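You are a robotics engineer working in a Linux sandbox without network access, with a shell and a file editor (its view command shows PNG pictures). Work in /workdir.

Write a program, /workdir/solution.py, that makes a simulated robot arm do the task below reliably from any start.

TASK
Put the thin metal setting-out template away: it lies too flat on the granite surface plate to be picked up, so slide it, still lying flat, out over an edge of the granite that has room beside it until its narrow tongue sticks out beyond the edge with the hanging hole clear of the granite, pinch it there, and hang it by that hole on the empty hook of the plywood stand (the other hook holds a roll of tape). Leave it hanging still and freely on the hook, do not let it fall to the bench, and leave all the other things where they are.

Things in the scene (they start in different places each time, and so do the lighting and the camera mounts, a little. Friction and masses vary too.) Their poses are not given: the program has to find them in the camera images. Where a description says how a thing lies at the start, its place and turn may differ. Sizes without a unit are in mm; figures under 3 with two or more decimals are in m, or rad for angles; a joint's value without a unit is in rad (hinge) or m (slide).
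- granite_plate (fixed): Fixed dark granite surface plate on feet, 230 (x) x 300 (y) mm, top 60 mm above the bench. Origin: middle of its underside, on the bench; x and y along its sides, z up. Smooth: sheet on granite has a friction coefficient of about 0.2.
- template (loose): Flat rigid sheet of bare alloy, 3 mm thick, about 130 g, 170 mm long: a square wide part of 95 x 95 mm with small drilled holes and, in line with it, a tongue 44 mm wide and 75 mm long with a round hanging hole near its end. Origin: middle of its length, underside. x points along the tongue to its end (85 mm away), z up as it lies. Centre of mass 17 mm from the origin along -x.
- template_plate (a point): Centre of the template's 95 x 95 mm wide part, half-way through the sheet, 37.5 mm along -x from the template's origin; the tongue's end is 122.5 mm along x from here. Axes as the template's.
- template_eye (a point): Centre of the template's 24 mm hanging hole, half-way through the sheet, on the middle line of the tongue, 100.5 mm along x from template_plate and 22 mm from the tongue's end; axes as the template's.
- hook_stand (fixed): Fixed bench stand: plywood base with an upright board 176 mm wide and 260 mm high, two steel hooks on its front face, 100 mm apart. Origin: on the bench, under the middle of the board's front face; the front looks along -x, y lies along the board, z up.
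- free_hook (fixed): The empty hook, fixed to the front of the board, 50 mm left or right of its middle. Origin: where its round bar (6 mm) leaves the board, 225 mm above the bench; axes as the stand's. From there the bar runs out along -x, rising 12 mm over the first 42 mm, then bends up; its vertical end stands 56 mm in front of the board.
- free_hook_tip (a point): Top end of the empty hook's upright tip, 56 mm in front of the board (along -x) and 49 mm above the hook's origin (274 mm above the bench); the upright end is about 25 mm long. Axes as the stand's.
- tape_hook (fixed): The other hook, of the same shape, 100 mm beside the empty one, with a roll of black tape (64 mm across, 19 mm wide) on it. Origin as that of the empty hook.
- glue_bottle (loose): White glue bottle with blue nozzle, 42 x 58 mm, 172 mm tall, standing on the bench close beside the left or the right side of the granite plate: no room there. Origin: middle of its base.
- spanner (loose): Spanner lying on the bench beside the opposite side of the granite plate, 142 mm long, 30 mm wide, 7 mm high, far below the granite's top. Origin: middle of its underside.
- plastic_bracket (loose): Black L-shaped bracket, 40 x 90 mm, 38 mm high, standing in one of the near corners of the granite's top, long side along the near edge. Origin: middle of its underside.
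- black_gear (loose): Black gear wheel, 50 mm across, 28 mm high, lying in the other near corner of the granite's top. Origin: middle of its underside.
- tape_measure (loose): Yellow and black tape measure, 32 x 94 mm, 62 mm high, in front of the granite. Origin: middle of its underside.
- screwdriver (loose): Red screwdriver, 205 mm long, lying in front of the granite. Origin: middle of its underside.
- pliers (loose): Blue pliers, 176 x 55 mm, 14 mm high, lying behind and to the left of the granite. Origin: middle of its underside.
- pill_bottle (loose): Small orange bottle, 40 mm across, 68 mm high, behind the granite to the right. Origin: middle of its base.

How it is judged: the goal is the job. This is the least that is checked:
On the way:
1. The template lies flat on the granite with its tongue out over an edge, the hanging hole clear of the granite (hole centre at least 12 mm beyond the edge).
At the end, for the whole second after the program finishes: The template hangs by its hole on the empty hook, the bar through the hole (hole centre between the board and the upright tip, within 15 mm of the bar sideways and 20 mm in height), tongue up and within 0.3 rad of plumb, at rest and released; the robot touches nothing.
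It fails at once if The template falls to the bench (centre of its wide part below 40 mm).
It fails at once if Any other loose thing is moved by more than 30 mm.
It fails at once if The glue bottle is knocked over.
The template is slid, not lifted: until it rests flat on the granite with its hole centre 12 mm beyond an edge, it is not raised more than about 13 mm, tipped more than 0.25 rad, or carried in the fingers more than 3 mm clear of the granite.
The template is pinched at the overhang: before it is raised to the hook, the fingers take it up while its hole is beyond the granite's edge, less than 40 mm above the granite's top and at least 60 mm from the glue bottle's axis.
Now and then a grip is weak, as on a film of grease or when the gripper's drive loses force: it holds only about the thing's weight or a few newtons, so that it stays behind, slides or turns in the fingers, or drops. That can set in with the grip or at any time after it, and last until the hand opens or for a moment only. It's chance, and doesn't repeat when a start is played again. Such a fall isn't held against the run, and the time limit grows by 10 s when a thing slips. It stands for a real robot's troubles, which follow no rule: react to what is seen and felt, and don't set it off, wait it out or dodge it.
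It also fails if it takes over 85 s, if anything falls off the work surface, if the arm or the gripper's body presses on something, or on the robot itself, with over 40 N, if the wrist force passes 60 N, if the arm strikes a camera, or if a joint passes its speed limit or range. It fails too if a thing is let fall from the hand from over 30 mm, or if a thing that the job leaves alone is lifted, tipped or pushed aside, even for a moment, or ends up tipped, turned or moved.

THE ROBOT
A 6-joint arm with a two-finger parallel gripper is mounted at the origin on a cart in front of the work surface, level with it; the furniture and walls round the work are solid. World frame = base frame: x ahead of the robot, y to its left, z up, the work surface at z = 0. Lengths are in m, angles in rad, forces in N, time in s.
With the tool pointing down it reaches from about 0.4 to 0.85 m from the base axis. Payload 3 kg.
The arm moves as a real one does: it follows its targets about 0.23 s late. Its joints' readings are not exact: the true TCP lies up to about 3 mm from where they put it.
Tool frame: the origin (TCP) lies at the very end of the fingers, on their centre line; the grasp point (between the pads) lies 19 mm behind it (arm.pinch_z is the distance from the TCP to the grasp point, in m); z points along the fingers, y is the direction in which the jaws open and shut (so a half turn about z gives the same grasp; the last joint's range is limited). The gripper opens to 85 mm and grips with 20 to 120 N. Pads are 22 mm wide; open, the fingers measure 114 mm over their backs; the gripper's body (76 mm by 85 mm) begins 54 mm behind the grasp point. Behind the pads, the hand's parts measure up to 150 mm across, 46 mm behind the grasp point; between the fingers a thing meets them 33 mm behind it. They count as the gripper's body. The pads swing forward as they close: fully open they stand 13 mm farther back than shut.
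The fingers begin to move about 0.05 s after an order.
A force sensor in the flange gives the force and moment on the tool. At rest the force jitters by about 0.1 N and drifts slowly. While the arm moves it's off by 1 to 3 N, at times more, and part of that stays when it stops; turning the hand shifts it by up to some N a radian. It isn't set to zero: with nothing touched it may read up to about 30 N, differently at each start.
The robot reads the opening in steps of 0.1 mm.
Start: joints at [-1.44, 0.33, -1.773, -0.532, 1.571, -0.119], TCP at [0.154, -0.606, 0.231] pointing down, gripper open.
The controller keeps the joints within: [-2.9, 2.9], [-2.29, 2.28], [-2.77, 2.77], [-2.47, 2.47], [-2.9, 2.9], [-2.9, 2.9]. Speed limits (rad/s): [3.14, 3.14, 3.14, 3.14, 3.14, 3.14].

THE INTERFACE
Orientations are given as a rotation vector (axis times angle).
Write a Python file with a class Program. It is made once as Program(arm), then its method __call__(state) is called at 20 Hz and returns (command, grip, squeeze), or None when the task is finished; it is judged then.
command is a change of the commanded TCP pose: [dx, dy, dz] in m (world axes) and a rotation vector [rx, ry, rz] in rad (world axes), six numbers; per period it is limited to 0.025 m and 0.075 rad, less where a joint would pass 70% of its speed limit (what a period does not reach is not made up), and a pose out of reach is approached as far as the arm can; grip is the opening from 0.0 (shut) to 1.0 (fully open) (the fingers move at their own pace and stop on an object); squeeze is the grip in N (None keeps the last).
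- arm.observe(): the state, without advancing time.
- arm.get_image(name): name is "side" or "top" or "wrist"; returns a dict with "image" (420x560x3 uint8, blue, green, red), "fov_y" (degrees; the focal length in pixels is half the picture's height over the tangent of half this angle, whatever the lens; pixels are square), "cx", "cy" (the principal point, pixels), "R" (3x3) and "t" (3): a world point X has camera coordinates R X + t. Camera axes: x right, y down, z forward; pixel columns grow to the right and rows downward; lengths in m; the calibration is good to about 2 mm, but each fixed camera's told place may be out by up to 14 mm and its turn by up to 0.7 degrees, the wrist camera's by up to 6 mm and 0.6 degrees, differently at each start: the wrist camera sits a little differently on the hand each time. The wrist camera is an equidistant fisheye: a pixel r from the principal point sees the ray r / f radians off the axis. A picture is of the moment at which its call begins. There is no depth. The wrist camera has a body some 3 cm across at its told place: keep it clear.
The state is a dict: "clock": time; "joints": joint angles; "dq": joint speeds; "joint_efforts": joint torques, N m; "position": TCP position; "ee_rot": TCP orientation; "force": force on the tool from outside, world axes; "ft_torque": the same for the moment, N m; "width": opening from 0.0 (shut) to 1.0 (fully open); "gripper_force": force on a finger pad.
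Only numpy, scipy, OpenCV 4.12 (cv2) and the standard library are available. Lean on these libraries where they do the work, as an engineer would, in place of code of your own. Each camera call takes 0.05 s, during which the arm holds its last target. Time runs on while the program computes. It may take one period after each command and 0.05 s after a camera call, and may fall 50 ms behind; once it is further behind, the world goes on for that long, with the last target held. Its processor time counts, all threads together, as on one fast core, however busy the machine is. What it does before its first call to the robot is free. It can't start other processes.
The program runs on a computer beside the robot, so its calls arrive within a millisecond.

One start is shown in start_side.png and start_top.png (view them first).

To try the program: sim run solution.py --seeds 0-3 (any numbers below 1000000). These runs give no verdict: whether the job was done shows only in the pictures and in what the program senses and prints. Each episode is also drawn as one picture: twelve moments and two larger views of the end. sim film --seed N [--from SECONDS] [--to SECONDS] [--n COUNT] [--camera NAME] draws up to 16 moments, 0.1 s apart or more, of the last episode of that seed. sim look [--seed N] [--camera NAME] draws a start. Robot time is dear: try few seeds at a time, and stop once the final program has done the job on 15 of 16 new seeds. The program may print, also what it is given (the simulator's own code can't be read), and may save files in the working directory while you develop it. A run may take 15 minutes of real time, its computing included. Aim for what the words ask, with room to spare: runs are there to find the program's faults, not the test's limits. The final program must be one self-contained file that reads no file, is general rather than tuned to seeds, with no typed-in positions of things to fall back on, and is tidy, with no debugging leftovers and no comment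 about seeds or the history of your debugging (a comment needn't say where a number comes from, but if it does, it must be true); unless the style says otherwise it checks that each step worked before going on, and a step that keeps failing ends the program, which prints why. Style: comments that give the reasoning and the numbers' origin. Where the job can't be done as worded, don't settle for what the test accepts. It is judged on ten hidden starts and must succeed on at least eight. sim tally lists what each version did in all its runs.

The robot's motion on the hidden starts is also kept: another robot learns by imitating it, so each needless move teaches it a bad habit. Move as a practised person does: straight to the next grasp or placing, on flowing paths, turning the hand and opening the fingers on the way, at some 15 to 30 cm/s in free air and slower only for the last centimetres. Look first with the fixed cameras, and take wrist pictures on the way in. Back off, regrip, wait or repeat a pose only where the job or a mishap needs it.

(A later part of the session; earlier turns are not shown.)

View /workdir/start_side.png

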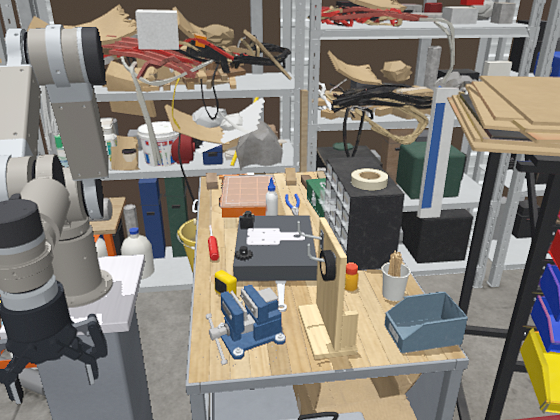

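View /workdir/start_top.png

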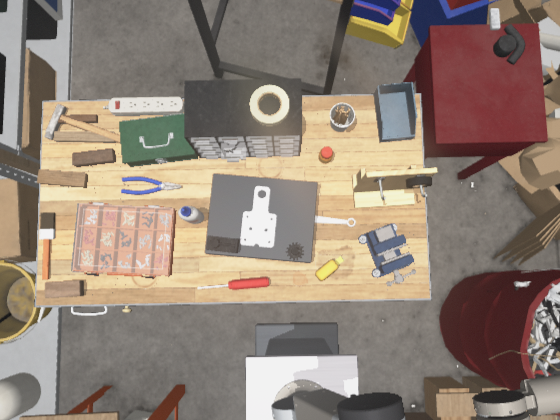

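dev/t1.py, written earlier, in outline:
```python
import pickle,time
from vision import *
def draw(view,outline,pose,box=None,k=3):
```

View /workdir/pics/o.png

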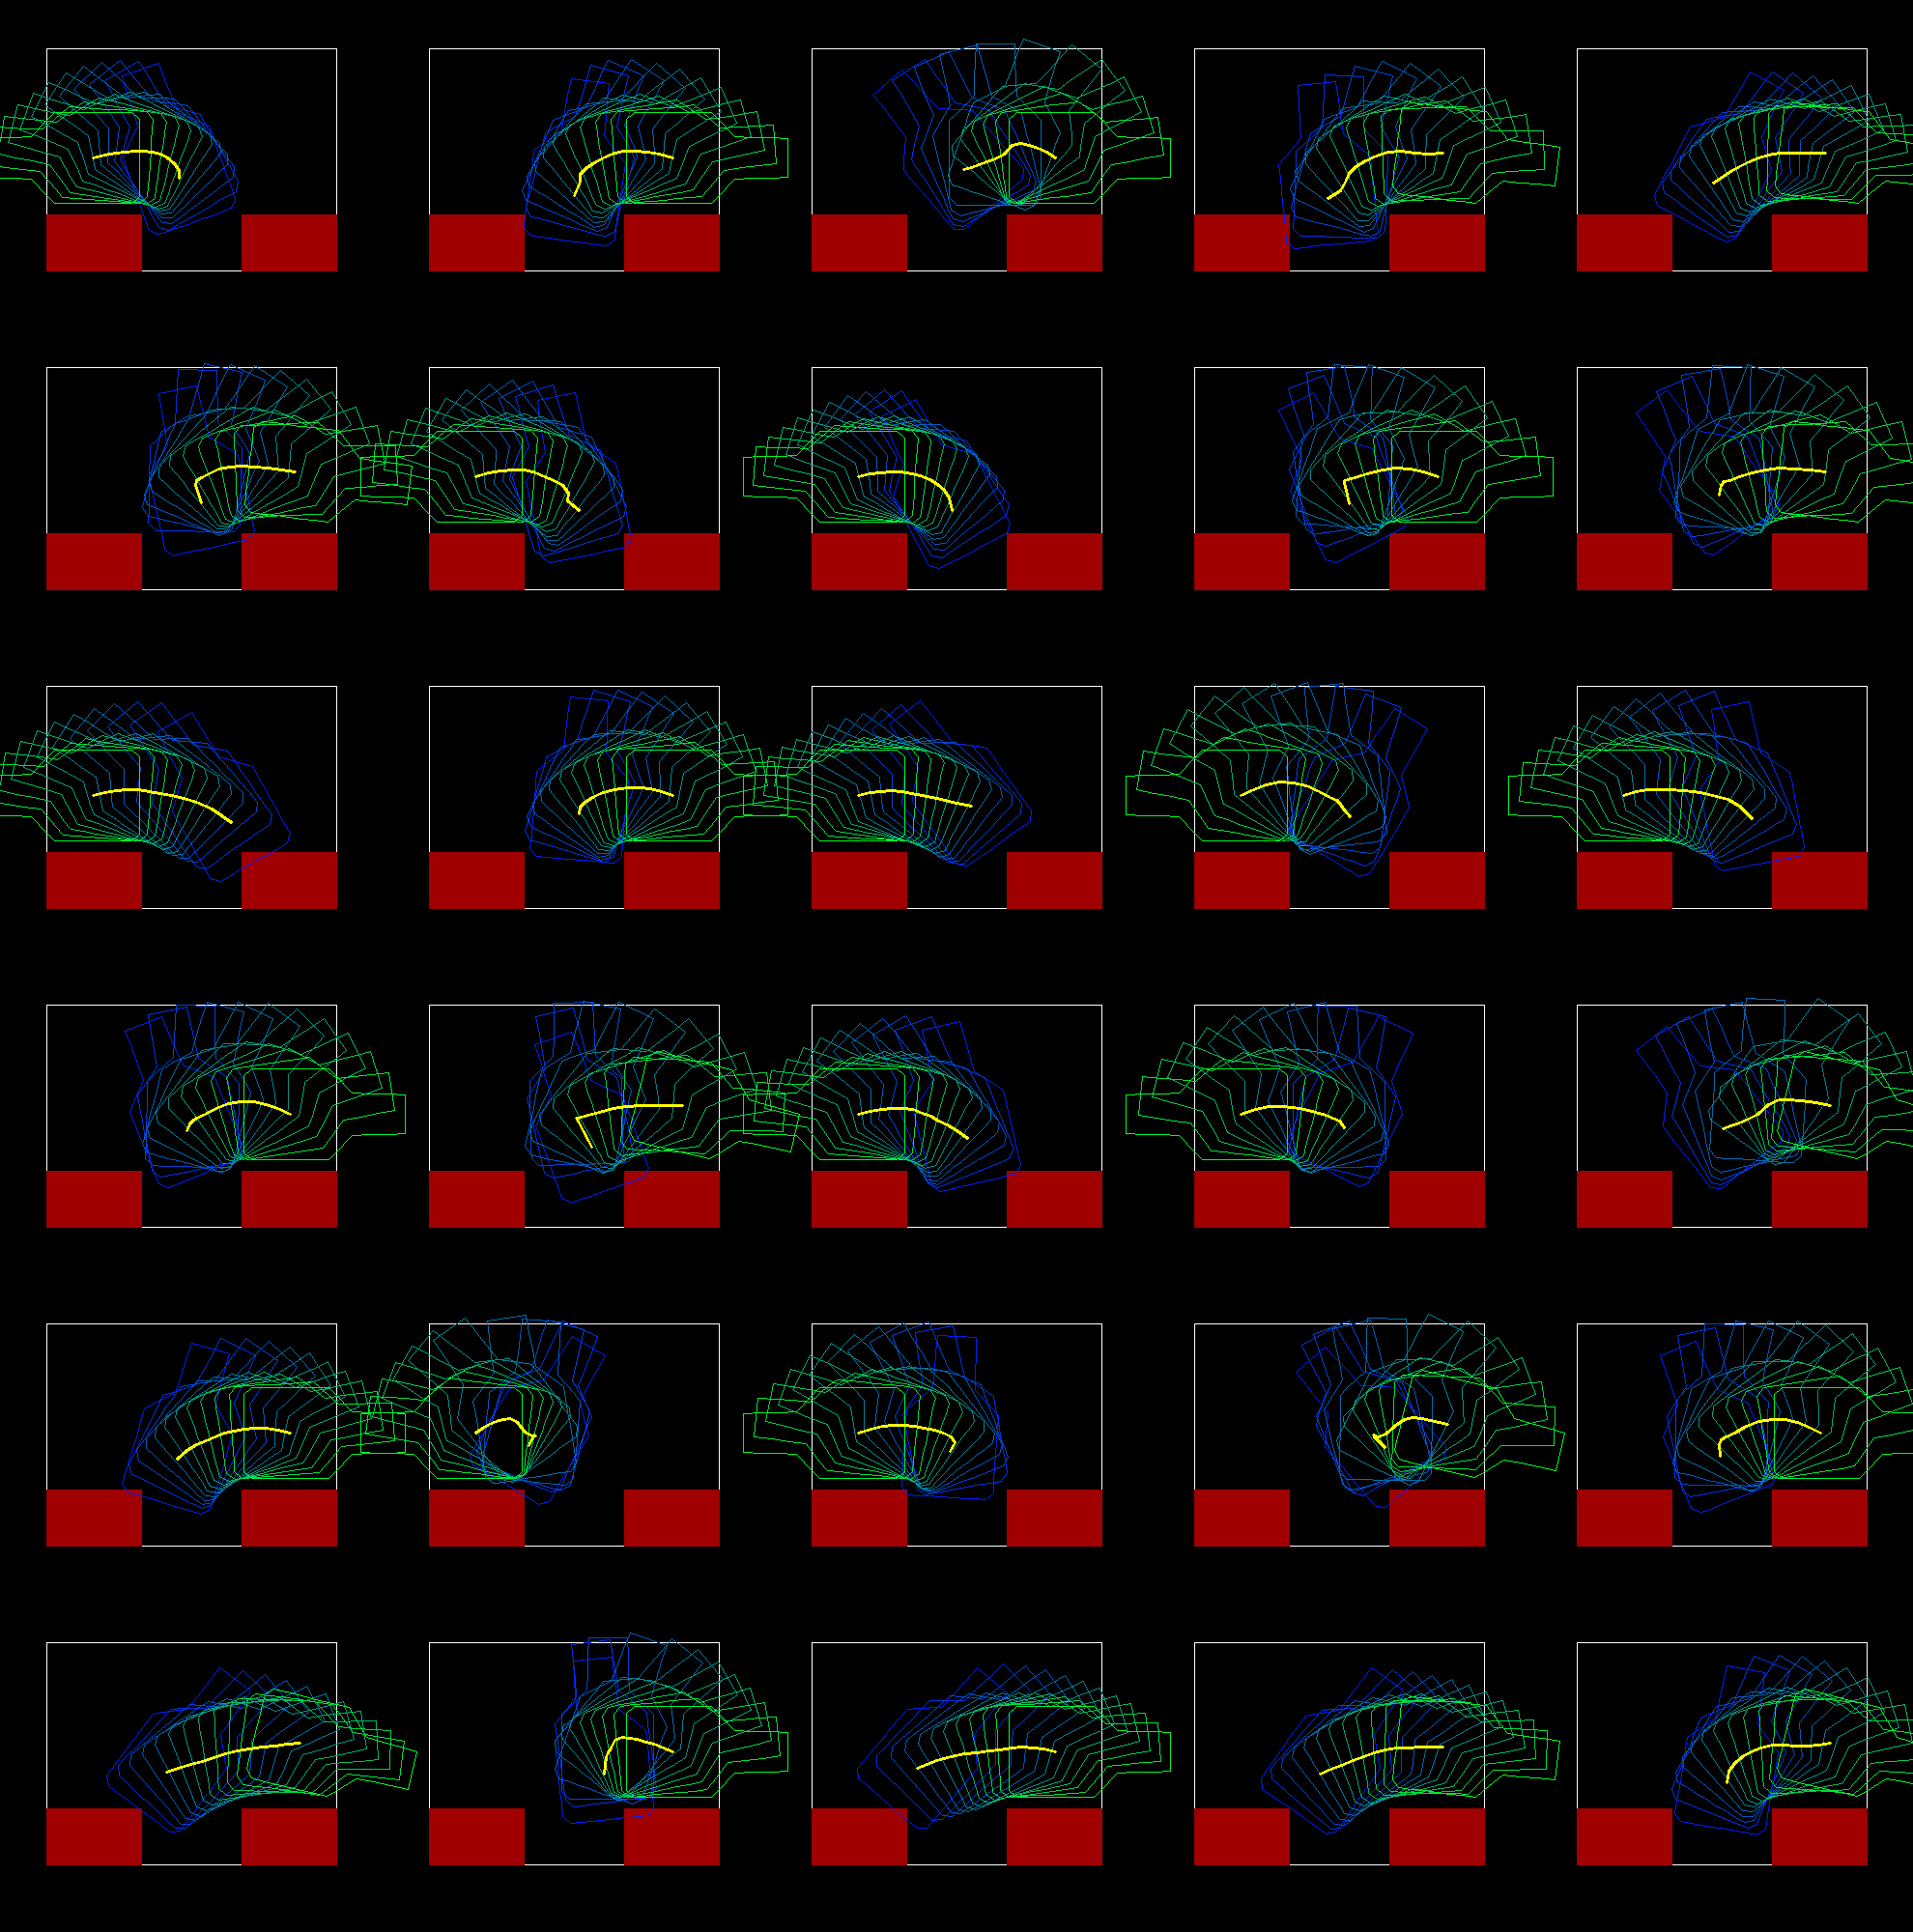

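```bash
cd /workdir; cat > dev/m6.py <<'E'
import pickle,ik
from t1 import *
log,pics=pickle.load(open('data/explore.pkl','rb'))
I=[]
for i,b in ((17,(0,100,280,350)),(20,(0,100,280,350)),(18,(250,190,530,420)),(21,(250,190,530,420))):
    v=View(pics[i]); st=pics[i]['st']; q,j4,w=ik.ik(st['position'],Rotation.from_rotvec(st['ee_rot']))
    im=cv2.resize(v.image,None,fx=3.5,fy=3.5,interpolation=cv2.INTER_CUBIC); P=lambda p:tuple(np.rint(v.pixels(np.array(p))*3.5+1).astype(int))
    right=np.array([np.sin(q[0]),-np.cos(q[0]),0])
    for a,c in((st['position'],w),(w,j4),(j4,j4+.15*right)): cv2.line(im,P(a),P(c),(0,0,255),1)
    for p in (j4,w,j4+.15*right,(j4+w)/2): cv2.circle(im,P(p),int(3.5*v.focal*.04/((p-v.eye)@v.R[2])),(0,255,0),1)
    I.append(im[int(b[1]*3.5):int(b[3]*3.5),int(b[0]*3.5):int(b[2]*3.5)])
cv2.imwrite('pics/z.png',np.vstack([np.hstack(I[:2]),np.hstack(I[2:])]))
E
python3 dev/m6.py
```

View /workdir/pics/z.png

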